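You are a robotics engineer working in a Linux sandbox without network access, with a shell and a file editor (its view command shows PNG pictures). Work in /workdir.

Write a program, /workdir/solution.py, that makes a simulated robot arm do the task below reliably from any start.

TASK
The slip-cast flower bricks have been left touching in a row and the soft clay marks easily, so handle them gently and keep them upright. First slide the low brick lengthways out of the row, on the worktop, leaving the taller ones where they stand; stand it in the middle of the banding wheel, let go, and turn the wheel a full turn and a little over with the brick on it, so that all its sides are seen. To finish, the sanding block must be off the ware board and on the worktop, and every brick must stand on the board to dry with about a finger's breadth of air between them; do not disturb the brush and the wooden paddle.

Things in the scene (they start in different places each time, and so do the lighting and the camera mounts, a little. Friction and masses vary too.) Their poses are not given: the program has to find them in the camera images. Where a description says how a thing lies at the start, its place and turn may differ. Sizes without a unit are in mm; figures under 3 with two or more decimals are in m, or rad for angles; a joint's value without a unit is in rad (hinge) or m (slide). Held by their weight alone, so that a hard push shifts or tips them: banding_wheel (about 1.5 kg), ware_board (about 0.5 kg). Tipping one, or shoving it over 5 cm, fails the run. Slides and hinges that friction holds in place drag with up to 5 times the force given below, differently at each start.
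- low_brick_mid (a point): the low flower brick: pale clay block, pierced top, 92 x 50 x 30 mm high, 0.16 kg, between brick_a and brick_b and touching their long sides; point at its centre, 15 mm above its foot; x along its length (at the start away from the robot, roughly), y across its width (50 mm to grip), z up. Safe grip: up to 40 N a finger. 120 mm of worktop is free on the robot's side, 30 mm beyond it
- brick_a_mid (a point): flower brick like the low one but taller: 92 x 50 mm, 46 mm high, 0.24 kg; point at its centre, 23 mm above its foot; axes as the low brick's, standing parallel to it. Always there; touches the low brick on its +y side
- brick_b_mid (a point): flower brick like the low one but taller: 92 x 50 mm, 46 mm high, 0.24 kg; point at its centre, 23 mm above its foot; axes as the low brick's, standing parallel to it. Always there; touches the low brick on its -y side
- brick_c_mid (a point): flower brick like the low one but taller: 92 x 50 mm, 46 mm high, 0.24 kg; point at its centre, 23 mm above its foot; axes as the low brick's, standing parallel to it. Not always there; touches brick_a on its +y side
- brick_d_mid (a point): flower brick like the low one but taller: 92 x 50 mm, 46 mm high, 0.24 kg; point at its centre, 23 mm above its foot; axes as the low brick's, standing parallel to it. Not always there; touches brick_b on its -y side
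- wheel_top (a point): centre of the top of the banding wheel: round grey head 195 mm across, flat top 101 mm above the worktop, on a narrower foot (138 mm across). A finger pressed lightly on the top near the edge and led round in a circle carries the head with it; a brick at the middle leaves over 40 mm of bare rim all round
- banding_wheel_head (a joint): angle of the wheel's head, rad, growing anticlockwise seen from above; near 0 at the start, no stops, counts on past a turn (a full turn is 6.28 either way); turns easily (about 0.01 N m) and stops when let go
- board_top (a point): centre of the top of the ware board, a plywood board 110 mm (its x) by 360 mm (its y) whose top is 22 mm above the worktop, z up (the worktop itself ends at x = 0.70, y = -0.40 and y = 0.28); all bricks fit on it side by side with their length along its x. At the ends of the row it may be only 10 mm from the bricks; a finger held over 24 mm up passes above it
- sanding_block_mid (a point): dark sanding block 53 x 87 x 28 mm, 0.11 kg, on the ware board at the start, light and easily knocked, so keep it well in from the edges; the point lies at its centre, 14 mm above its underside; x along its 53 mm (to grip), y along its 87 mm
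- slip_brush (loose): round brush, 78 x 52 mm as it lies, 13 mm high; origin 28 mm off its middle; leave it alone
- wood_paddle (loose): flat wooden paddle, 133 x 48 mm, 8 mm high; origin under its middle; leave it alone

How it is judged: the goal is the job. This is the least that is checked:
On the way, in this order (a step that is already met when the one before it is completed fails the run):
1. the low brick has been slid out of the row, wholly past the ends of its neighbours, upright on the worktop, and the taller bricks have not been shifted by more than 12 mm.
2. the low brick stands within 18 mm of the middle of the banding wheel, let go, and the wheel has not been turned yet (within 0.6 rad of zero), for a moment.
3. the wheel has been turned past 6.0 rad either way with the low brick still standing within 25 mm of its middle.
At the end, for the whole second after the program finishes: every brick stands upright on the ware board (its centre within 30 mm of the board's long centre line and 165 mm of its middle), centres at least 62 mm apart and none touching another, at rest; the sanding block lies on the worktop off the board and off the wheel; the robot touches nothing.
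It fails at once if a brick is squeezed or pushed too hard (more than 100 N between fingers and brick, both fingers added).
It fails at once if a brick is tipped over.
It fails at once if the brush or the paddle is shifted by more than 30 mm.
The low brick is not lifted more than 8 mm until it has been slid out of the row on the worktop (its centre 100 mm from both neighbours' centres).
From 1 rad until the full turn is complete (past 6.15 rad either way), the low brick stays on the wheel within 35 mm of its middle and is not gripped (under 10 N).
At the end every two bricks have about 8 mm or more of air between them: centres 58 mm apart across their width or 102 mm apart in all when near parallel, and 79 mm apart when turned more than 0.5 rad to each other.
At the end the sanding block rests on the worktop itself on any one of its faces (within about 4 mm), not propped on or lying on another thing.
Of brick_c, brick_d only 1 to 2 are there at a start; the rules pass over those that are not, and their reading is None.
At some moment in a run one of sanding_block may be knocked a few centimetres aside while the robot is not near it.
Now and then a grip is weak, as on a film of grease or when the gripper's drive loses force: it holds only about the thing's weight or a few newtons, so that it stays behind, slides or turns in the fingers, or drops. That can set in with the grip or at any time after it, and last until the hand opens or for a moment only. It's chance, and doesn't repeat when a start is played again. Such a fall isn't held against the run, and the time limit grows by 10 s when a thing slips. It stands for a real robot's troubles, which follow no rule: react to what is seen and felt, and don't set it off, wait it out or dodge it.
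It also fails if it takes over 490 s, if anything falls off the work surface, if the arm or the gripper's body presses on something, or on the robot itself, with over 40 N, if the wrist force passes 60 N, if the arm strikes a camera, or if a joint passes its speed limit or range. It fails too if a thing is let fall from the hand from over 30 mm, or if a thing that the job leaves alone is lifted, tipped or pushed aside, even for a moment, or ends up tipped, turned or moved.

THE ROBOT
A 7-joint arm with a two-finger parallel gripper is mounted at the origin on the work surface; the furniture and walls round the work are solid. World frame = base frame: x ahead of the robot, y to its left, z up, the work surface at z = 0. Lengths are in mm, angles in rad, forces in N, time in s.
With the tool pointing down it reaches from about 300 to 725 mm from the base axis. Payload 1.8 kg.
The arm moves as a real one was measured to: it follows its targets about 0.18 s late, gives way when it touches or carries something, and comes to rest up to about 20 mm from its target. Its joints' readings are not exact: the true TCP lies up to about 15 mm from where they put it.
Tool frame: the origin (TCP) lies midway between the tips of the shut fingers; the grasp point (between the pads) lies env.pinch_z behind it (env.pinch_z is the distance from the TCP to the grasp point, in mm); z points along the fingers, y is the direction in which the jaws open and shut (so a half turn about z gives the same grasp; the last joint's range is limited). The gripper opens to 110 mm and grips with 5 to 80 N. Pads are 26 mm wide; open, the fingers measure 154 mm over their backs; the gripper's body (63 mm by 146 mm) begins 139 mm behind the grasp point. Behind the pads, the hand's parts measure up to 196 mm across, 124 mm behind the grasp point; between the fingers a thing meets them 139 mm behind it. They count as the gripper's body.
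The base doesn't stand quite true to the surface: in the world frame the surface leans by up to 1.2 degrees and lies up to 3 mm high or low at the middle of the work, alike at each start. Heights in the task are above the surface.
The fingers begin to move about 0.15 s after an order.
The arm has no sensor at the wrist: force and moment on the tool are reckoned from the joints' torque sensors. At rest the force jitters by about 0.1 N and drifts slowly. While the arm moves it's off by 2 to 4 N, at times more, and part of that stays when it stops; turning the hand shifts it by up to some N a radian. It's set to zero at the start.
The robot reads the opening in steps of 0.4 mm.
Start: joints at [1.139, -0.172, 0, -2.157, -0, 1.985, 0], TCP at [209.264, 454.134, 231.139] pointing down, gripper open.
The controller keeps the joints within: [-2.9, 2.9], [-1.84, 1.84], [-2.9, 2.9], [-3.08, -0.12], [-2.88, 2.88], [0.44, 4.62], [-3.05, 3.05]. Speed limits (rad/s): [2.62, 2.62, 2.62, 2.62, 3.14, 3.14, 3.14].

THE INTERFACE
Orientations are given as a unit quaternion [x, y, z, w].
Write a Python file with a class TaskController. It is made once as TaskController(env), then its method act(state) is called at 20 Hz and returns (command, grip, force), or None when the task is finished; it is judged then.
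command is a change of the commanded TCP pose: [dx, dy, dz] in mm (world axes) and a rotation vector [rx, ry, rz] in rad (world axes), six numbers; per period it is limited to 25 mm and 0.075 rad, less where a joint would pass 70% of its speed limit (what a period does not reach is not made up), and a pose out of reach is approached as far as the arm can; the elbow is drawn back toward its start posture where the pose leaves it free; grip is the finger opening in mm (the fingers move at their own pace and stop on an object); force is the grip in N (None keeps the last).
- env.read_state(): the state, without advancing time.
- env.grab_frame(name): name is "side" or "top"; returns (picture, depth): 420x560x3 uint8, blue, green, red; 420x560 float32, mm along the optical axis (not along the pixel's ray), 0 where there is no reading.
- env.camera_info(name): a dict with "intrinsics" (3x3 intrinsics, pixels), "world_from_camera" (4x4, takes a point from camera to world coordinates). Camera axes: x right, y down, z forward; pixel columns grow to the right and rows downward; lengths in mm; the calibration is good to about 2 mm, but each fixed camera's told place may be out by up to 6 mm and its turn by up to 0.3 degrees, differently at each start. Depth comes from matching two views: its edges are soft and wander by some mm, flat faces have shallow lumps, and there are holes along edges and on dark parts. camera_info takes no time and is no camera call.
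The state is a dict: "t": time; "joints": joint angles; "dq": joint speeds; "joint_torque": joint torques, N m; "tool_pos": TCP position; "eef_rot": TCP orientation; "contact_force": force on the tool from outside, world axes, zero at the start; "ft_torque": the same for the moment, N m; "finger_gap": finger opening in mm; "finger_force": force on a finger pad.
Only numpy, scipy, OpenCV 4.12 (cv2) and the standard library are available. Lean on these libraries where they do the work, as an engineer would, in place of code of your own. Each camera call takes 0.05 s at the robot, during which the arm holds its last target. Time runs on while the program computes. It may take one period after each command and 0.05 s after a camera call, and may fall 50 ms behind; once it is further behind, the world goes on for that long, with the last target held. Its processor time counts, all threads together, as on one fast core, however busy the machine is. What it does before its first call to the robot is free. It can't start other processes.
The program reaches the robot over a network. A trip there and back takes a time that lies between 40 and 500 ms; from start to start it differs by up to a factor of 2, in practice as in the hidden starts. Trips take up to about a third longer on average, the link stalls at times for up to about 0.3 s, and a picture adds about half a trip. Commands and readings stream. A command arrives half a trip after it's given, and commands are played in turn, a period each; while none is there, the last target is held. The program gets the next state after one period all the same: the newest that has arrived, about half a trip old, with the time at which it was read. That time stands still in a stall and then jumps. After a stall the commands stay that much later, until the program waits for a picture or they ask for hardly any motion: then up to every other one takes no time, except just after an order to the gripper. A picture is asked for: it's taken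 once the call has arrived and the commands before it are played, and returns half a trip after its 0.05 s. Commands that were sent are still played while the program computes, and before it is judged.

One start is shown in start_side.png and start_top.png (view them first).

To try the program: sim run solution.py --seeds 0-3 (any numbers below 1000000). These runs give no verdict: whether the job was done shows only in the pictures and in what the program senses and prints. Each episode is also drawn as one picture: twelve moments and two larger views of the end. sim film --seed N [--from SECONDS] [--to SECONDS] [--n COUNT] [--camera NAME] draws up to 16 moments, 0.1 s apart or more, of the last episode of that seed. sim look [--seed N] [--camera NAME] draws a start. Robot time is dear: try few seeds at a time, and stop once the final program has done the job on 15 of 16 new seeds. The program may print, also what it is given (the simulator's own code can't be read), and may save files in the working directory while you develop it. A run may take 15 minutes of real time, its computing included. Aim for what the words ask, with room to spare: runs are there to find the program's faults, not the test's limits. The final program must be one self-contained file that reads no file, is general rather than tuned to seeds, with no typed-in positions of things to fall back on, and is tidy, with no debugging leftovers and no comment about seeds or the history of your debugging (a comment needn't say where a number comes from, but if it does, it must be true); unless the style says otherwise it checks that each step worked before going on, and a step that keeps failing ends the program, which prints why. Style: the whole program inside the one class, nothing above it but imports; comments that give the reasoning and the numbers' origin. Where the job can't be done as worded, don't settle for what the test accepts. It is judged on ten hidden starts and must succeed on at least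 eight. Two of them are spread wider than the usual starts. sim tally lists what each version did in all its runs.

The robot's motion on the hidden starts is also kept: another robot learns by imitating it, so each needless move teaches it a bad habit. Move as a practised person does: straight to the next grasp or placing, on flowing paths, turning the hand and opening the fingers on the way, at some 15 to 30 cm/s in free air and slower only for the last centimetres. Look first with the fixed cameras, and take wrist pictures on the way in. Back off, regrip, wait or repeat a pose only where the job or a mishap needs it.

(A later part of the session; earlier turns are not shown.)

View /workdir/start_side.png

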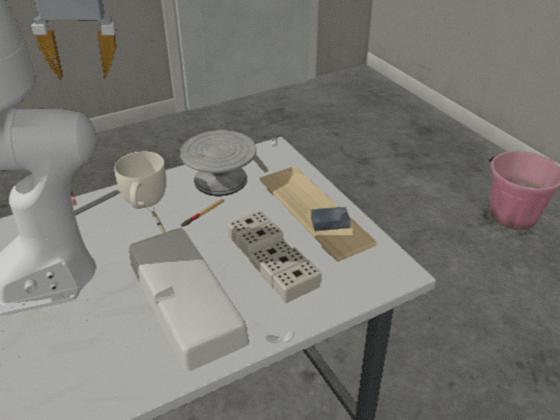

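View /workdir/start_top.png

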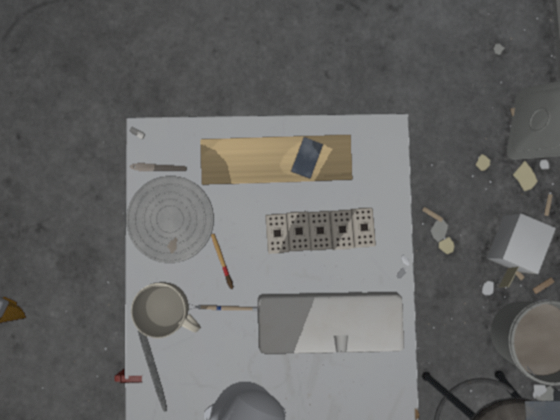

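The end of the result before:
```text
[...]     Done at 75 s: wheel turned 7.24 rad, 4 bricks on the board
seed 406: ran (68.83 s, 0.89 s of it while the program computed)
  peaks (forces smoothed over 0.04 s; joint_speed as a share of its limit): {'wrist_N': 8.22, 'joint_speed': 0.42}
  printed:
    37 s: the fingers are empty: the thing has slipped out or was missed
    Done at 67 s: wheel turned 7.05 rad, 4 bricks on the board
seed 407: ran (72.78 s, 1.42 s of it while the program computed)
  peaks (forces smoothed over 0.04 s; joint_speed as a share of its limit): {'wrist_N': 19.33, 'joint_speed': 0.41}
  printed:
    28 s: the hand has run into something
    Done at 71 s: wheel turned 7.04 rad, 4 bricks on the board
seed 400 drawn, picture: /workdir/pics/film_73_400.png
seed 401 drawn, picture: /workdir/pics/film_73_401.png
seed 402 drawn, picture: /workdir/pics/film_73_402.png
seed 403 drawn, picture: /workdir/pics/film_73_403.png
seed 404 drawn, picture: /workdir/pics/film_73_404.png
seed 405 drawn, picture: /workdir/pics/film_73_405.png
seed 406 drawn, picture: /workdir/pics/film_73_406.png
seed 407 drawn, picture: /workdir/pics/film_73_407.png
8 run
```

```bash
cd /workdir && sim film --seed 400 --from 23 --to 31 --n 16; sim film --seed 407 --from 22 --to 30 --n 16 --camera top; sim film --seed 405 --from 24 --to 32 --n 16 --camera top;  sim film --seed 401 --from 23 --to 31 --n 16 --camera top
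```

```text
picture: /workdir/pics/part_7_400.png
picture: /workdir/pics/part_8_407.png
picture: /workdir/pics/part_9_405.png
picture: /workdir/pics/part_10_401.png
```

View /workdir/pics/part_7_400.png

View /workdir/pics/part_8_407.png

View /workdir/pics/part_9_405.png

View /workdir/pics/part_10_401.png

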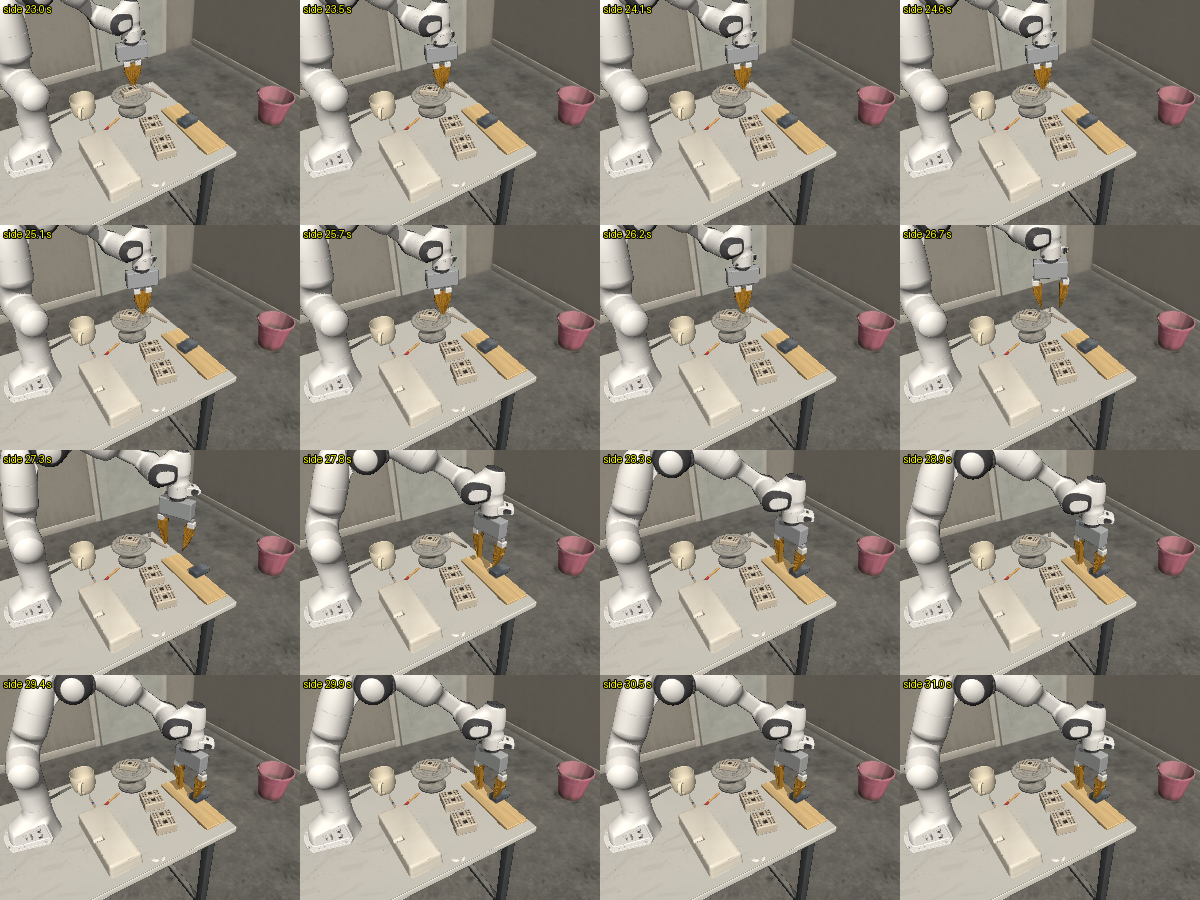

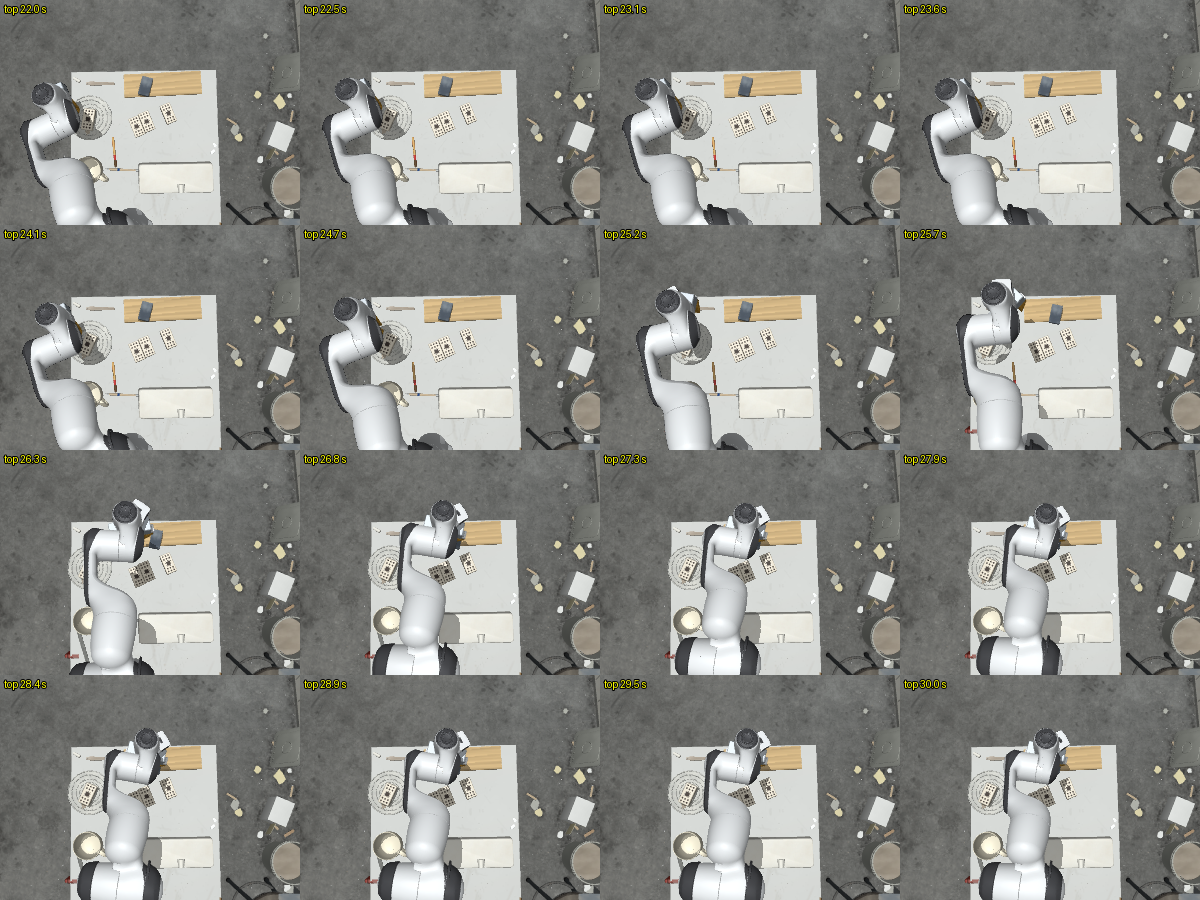

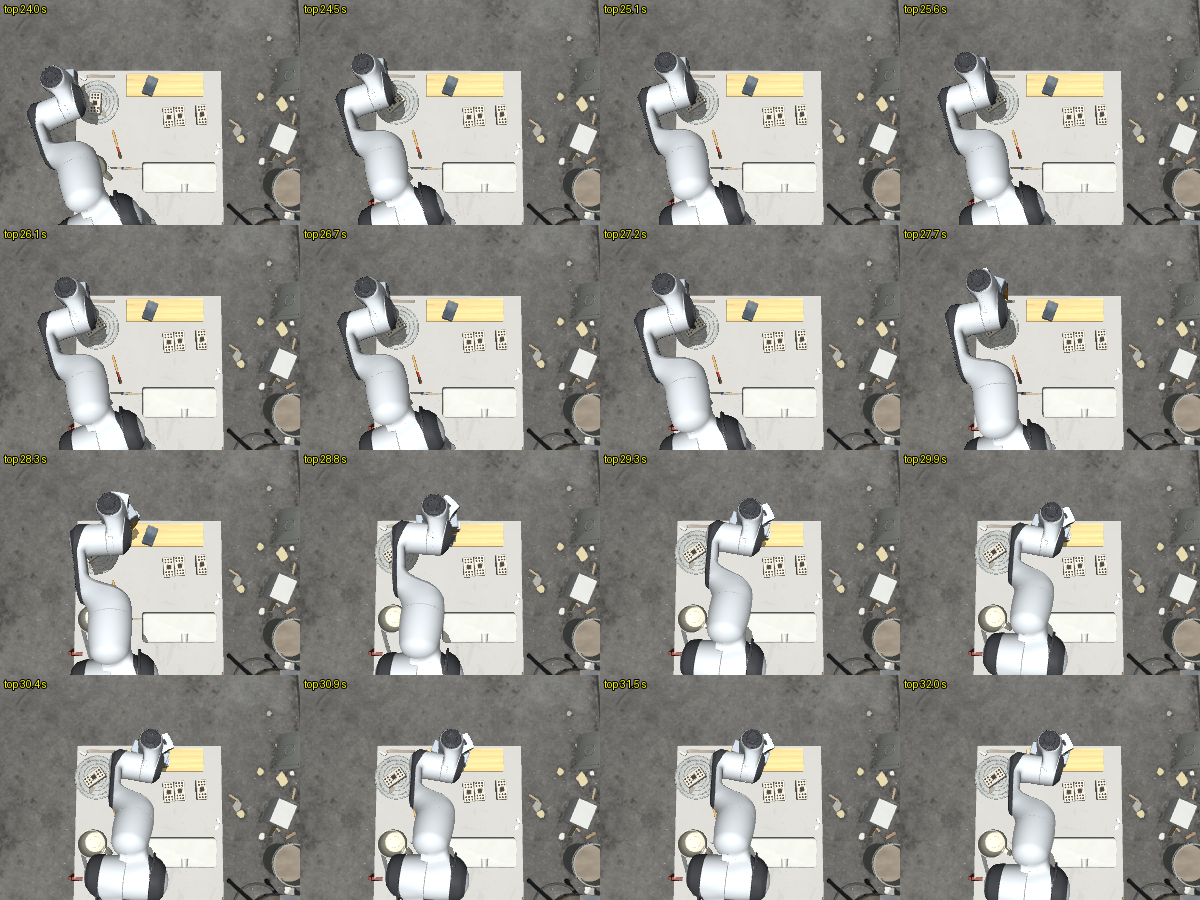

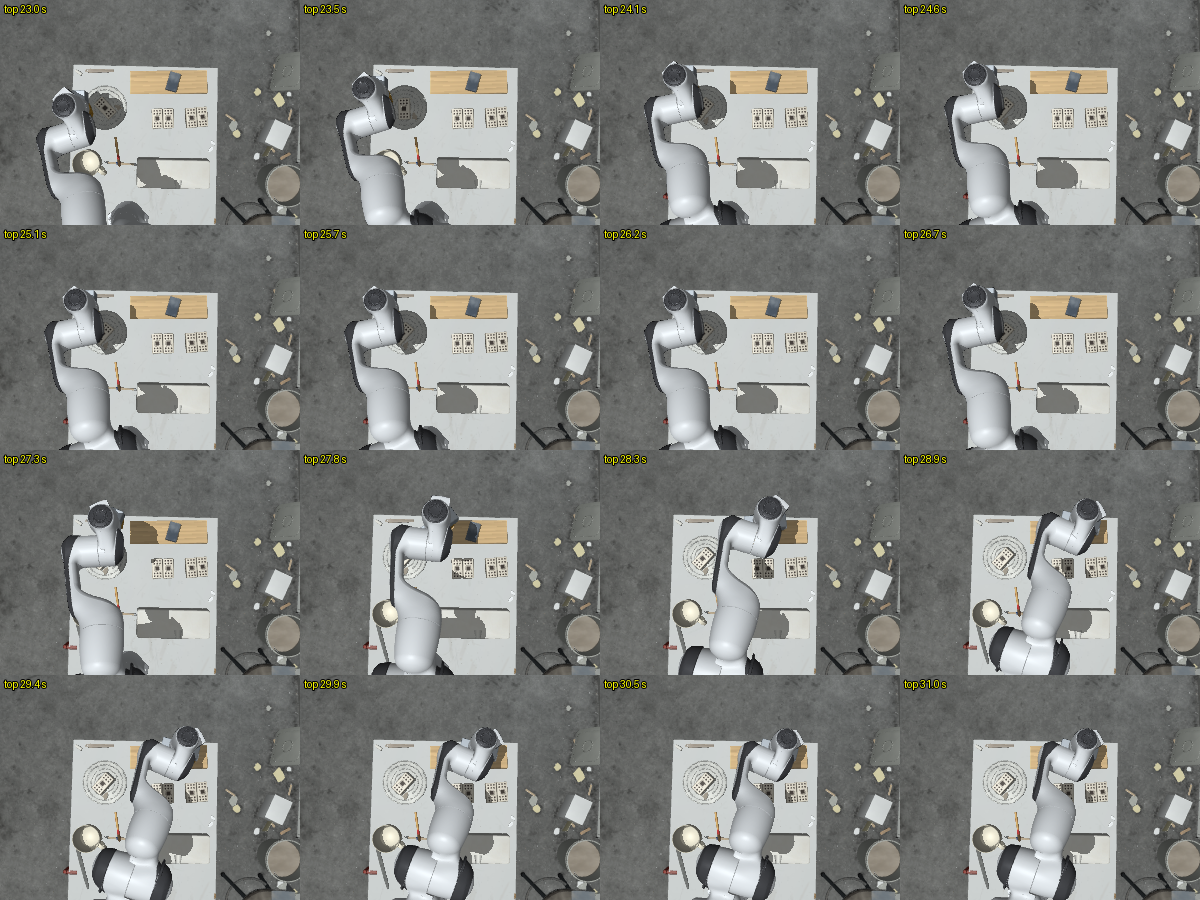

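```bash
cd /workdir && sim run solution.py --seeds 408-415; python3 - <<'EOF'
import cv2,glob,numpy as np
ims=[]
for s in range(400,416):
    f=sorted(glob.glob(f'pics/film_*_{s}.png'))[-1];im=cv2.imread(f)[775:1045,110:470].copy();cv2.putText(im,str(s),(5,20),0,.7,(0,255,255),2);ims.append(im)
cv2.imwrite('m.png',np.vstack([np.hstack(ims[i:i+4]) for i in range(0,16,4)]))
EOF
```

View /workdir/m.png

```text
seed 408: ran (73.17 s, 1.16 s of it while the program computed)
  peaks (forces smoothed over 0.04 s; joint_speed as a share of its limit): {'wrist_N': 6.23, 'joint_speed': 0.4}
  printed:
    Done at 72 s: wheel turned 6.76 rad, 5 bricks on the board
seed 409: ran (72.18 s, 0.83 s of it while the program computed)
  peaks (forces smoothed over 0.04 s; joint_speed as a share of its limit): {'wrist_N': 8.22, 'joint_speed': 0.37}
  printed:
    Done at 71 s: wheel turned 6.88 rad, 4 bricks on the board
seed 410: ran (43.79 s, 1.69 s of it while the program computed)
  peaks (forces smoothed over 0.04 s; joint_speed as a share of its limit): {'wrist_N': 6.82, 'joint_speed': 0.32}
  printed:
    11 s: the low brick would not slide far enough
    36 s: the sanding block is not seen
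    Stopped at 42 s: the sanding block is not seen, or a brick is not seen standing
seed 411: ran (79.74 s, 0.87 s of it while the program computed)
  peaks (forces smoothed over 0.04 s; joint_speed as a share of its limit): {'wrist_N': 7.23, 'joint_speed': 0.39}
  printed:
    39 s: the fingers are empty: the thing has slipped out or was missed
    53 s: the fingers are empty: the thing has slipped out or was missed
    Done at 78 s: wheel turned 6.96 rad, 4 bricks on the board
seed 412: ran (64.23 s, 1.01 s of it while the program computed)
  peaks (forces smoothed over 0.04 s; joint_speed as a share of its limit): {'wrist_N': 12.69, 'joint_speed': 0.45}
  printed:
    Done at 63 s: wheel turned 7.03 rad, 4 bricks on the board
seed 413: ran (68.49 s, 0.88 s of it while the program computed)
  peaks (forces smoothed over 0.04 s; joint_speed as a share of its limit): {'wrist_N': 6.8, 'joint_speed': 0.46}
  printed:
    Done at 67 s: wheel turned 6.99 rad, 5 bricks on the board
seed 414: ran (63.93 s, 0.84 s of it while the program computed)
  peaks (forces smoothed over 0.04 s; joint_speed as a share of its limit): {'wrist_N': 7.66, 'joint_speed': 0.47}
  printed:
    Done at 62 s: wheel turned 7.15 rad, 4 bricks on the board
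seed 415: ran (62.59 s, 1.14 s of it while the program computed)
  peaks (forces smoothed over 0.04 s; joint_speed as a share of its limit): {'wrist_N': 5.84, 'joint_speed': 0.45}
  printed:
    Done at 61 s: wheel turned 6.95 rad, 4 bricks on the board
seed 408 drawn, picture: /workdir/pics/film_81_408.png
seed 409 drawn, picture: /workdir/pics/film_81_409.png
seed 410 drawn, picture: /workdir/pics/film_81_410.png
seed 411 drawn, picture: /workdir/pics/film_81_411.png
seed 412 drawn, picture: /workdir/pics/film_81_412.png
seed 413 drawn, picture: /workdir/pics/film_81_413.png
seed 414 drawn, picture: /workdir/pics/film_81_414.png
seed 415 drawn, picture: /workdir/pics/film_81_415.png
8 run
```

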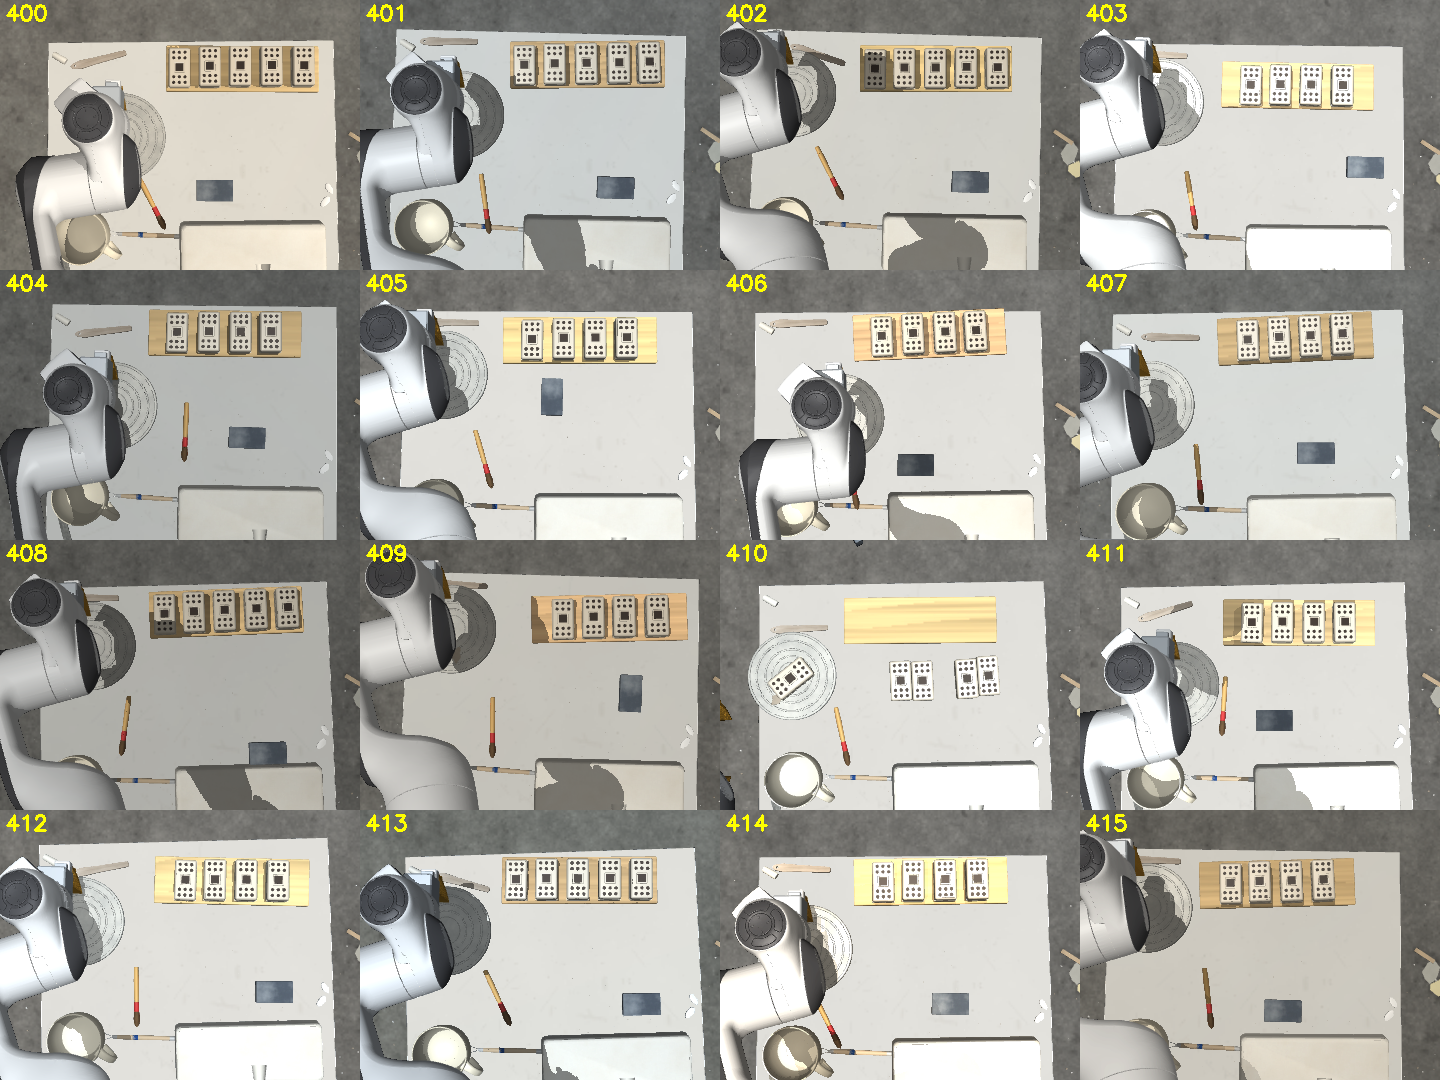

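```bash
cd /workdir && sim film --seed 410 --from 6 --to 21 --n 16; sim film --seed 408 --from 30 --to 72 --n 16 --camera top
```

View /workdir/pics/film_81_410.png

```text
picture: /workdir/pics/part_11_410.png
picture: /workdir/pics/part_12_408.png
```

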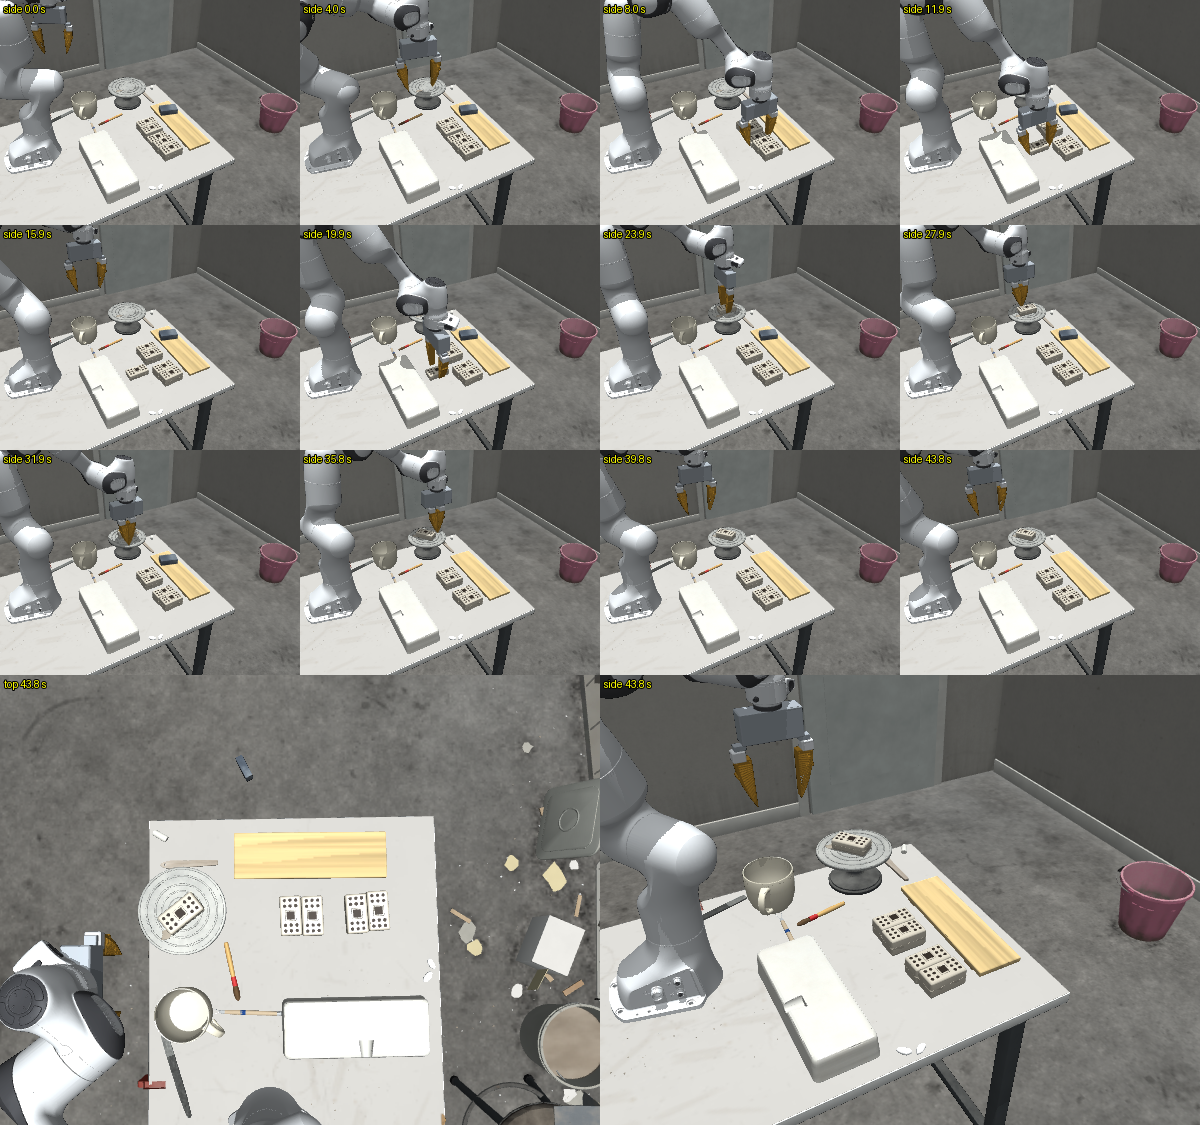

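View /workdir/pics/part_11_410.png

View /workdir/pics/part_12_408.png

```bash
cd /workdir && sim tally | tail -40
```

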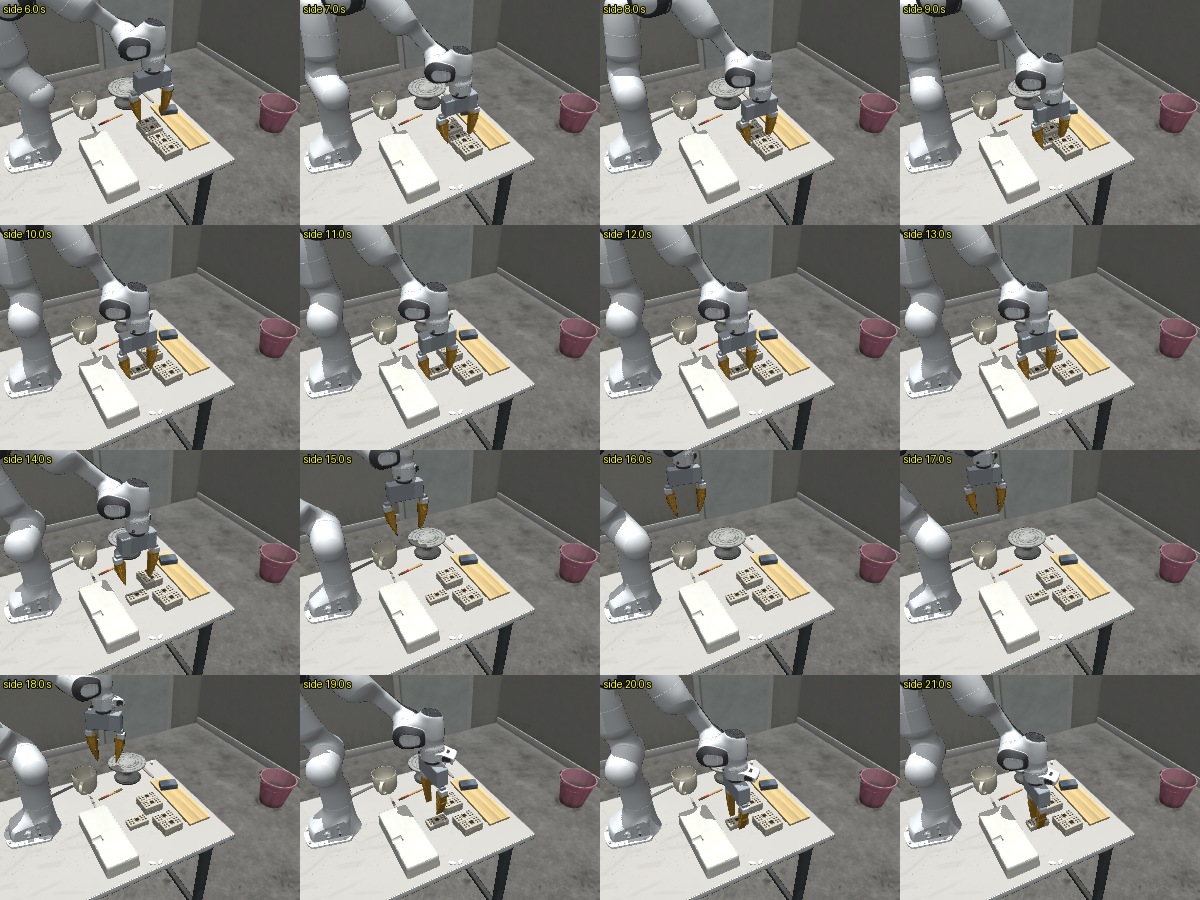

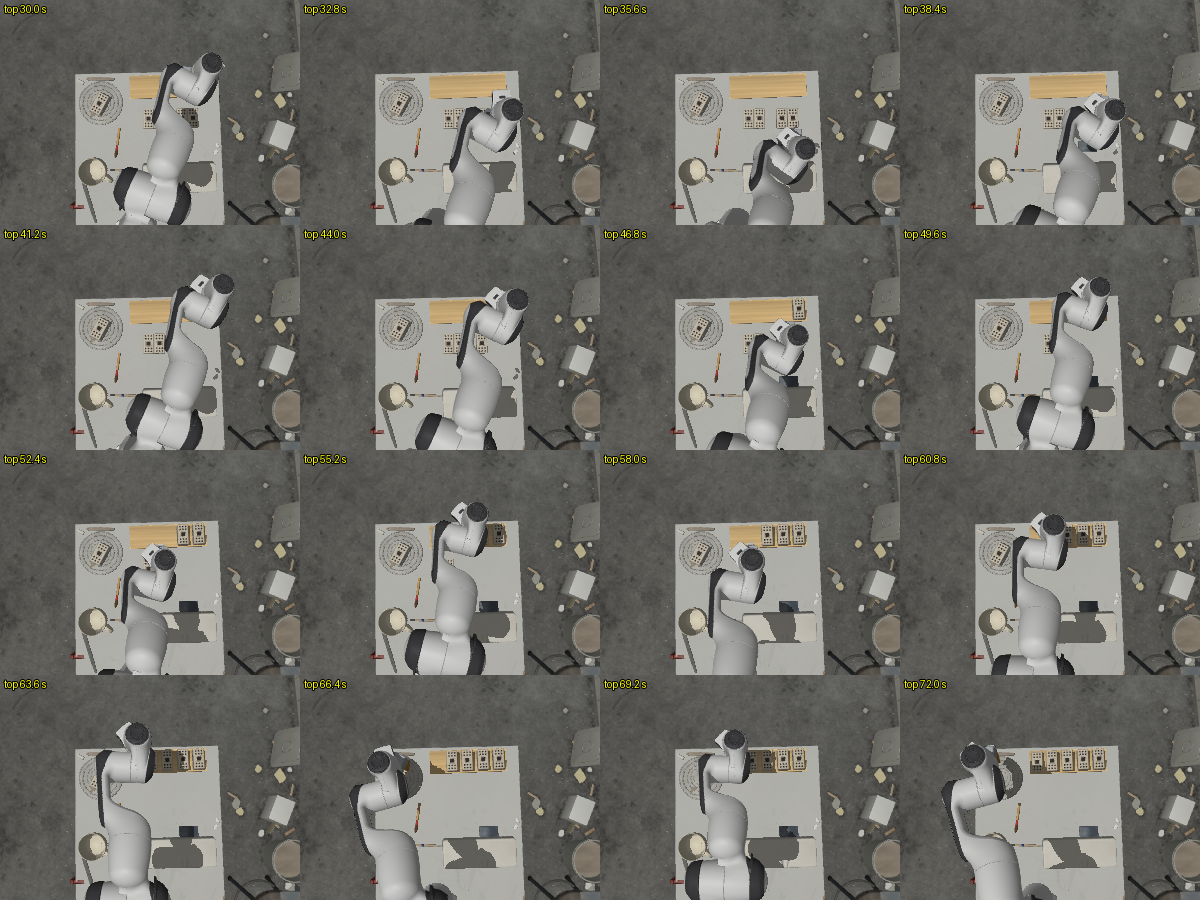

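```text
versions 1-1: 9 runs
version 2, exp1.py: 2 runs, on seeds 0-1; peak wrist force 20 N, highest fall 0 mm, largest shift of a thing to be left alone 0 mm
version 3, dev.py: 1 runs, on seeds 0; peak wrist force 25 N, highest fall 4 mm, largest shift of a thing to be left alone 0 mm
version 4, dev.py: 2 runs, on seeds 4-5; peak wrist force 11 N, highest fall 0 mm, largest shift of a thing to be left alone 0 mm
version 5, dev.py: 2 runs, on seeds 4-5; peak wrist force 7 N, highest fall 1 mm, largest shift of a thing to be left alone 0 mm
version 6, dev.py: 6 runs, on seeds 1-3,5-7; peak wrist force 7 N, highest fall 0 mm, largest shift of a thing to be left alone 0 mm
version 7, dev.py: 7 runs, on seeds 5,8-13; peak wrist force 15 N, highest fall 0 mm, largest shift of a thing to be left alone 0 mm
version 8, dev.py: 8 runs, on seeds 100-107; peak wrist force 9 N, highest fall 0 mm, largest shift of a thing to be left alone 0 mm
version 9, solution.py: 8 runs, on seeds 200-207; peak wrist force 22 N, highest fall 0 mm, largest shift of a thing to be left alone 0 mm
version 10, dev.py: 1 runs, on seeds 206; peak wrist force 27 N, highest fall 0 mm, largest shift of a thing to be left alone 0 mm
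version 11, solution.py: 16 runs, on seeds 300-315; peak wrist force 13 N, highest fall 638 mm, largest shift of a thing to be left alone 0 mm
version 12, dev.py: 3 runs, on seeds 11,311,313; peak wrist force 8 N, highest fall 0 mm, largest shift of a thing to be left alone 0 mm
version 13, solution.py as it stands: 16 runs, on seeds 400-415; peak wrist force 19 N, highest fall 612 mm, largest shift of a thing to be left alone 0 mm
```

```bash
cd /workdir && grep -niE "seed|debug|todo|open\(|pickle" solution.py; grep -n "^[^ ]" solution.py; grep -n "print(" solution.py; awk 'length>120' solution.py; wc -l solution.py; python3 - <<'EOF'
import re
s=open('/workdir/solution.py').read()
print([n for n in re.findall(r'def (_\w+)',s) if len(re.findall(r'\b'+n+r'\b',s))<2 and n!='__init__'])
EOF
```

```text
1:import contextlib
2:import copy
3:import itertools
4:from types import SimpleNamespace
6:import cv2
7:import numpy as np
8:from scipy.spatial.transform import Rotation
11:class TaskController:
94:            print(f"Stopped at {self.state['t']:.0f} s: {why}")
109:                    print(f"{self.state['t']:.0f} s: {why}")
113:        print(f"Done at {self.state['t']:.0f} s: wheel turned {self.turned:.2f} rad, "
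1113 solution.py
[]
```

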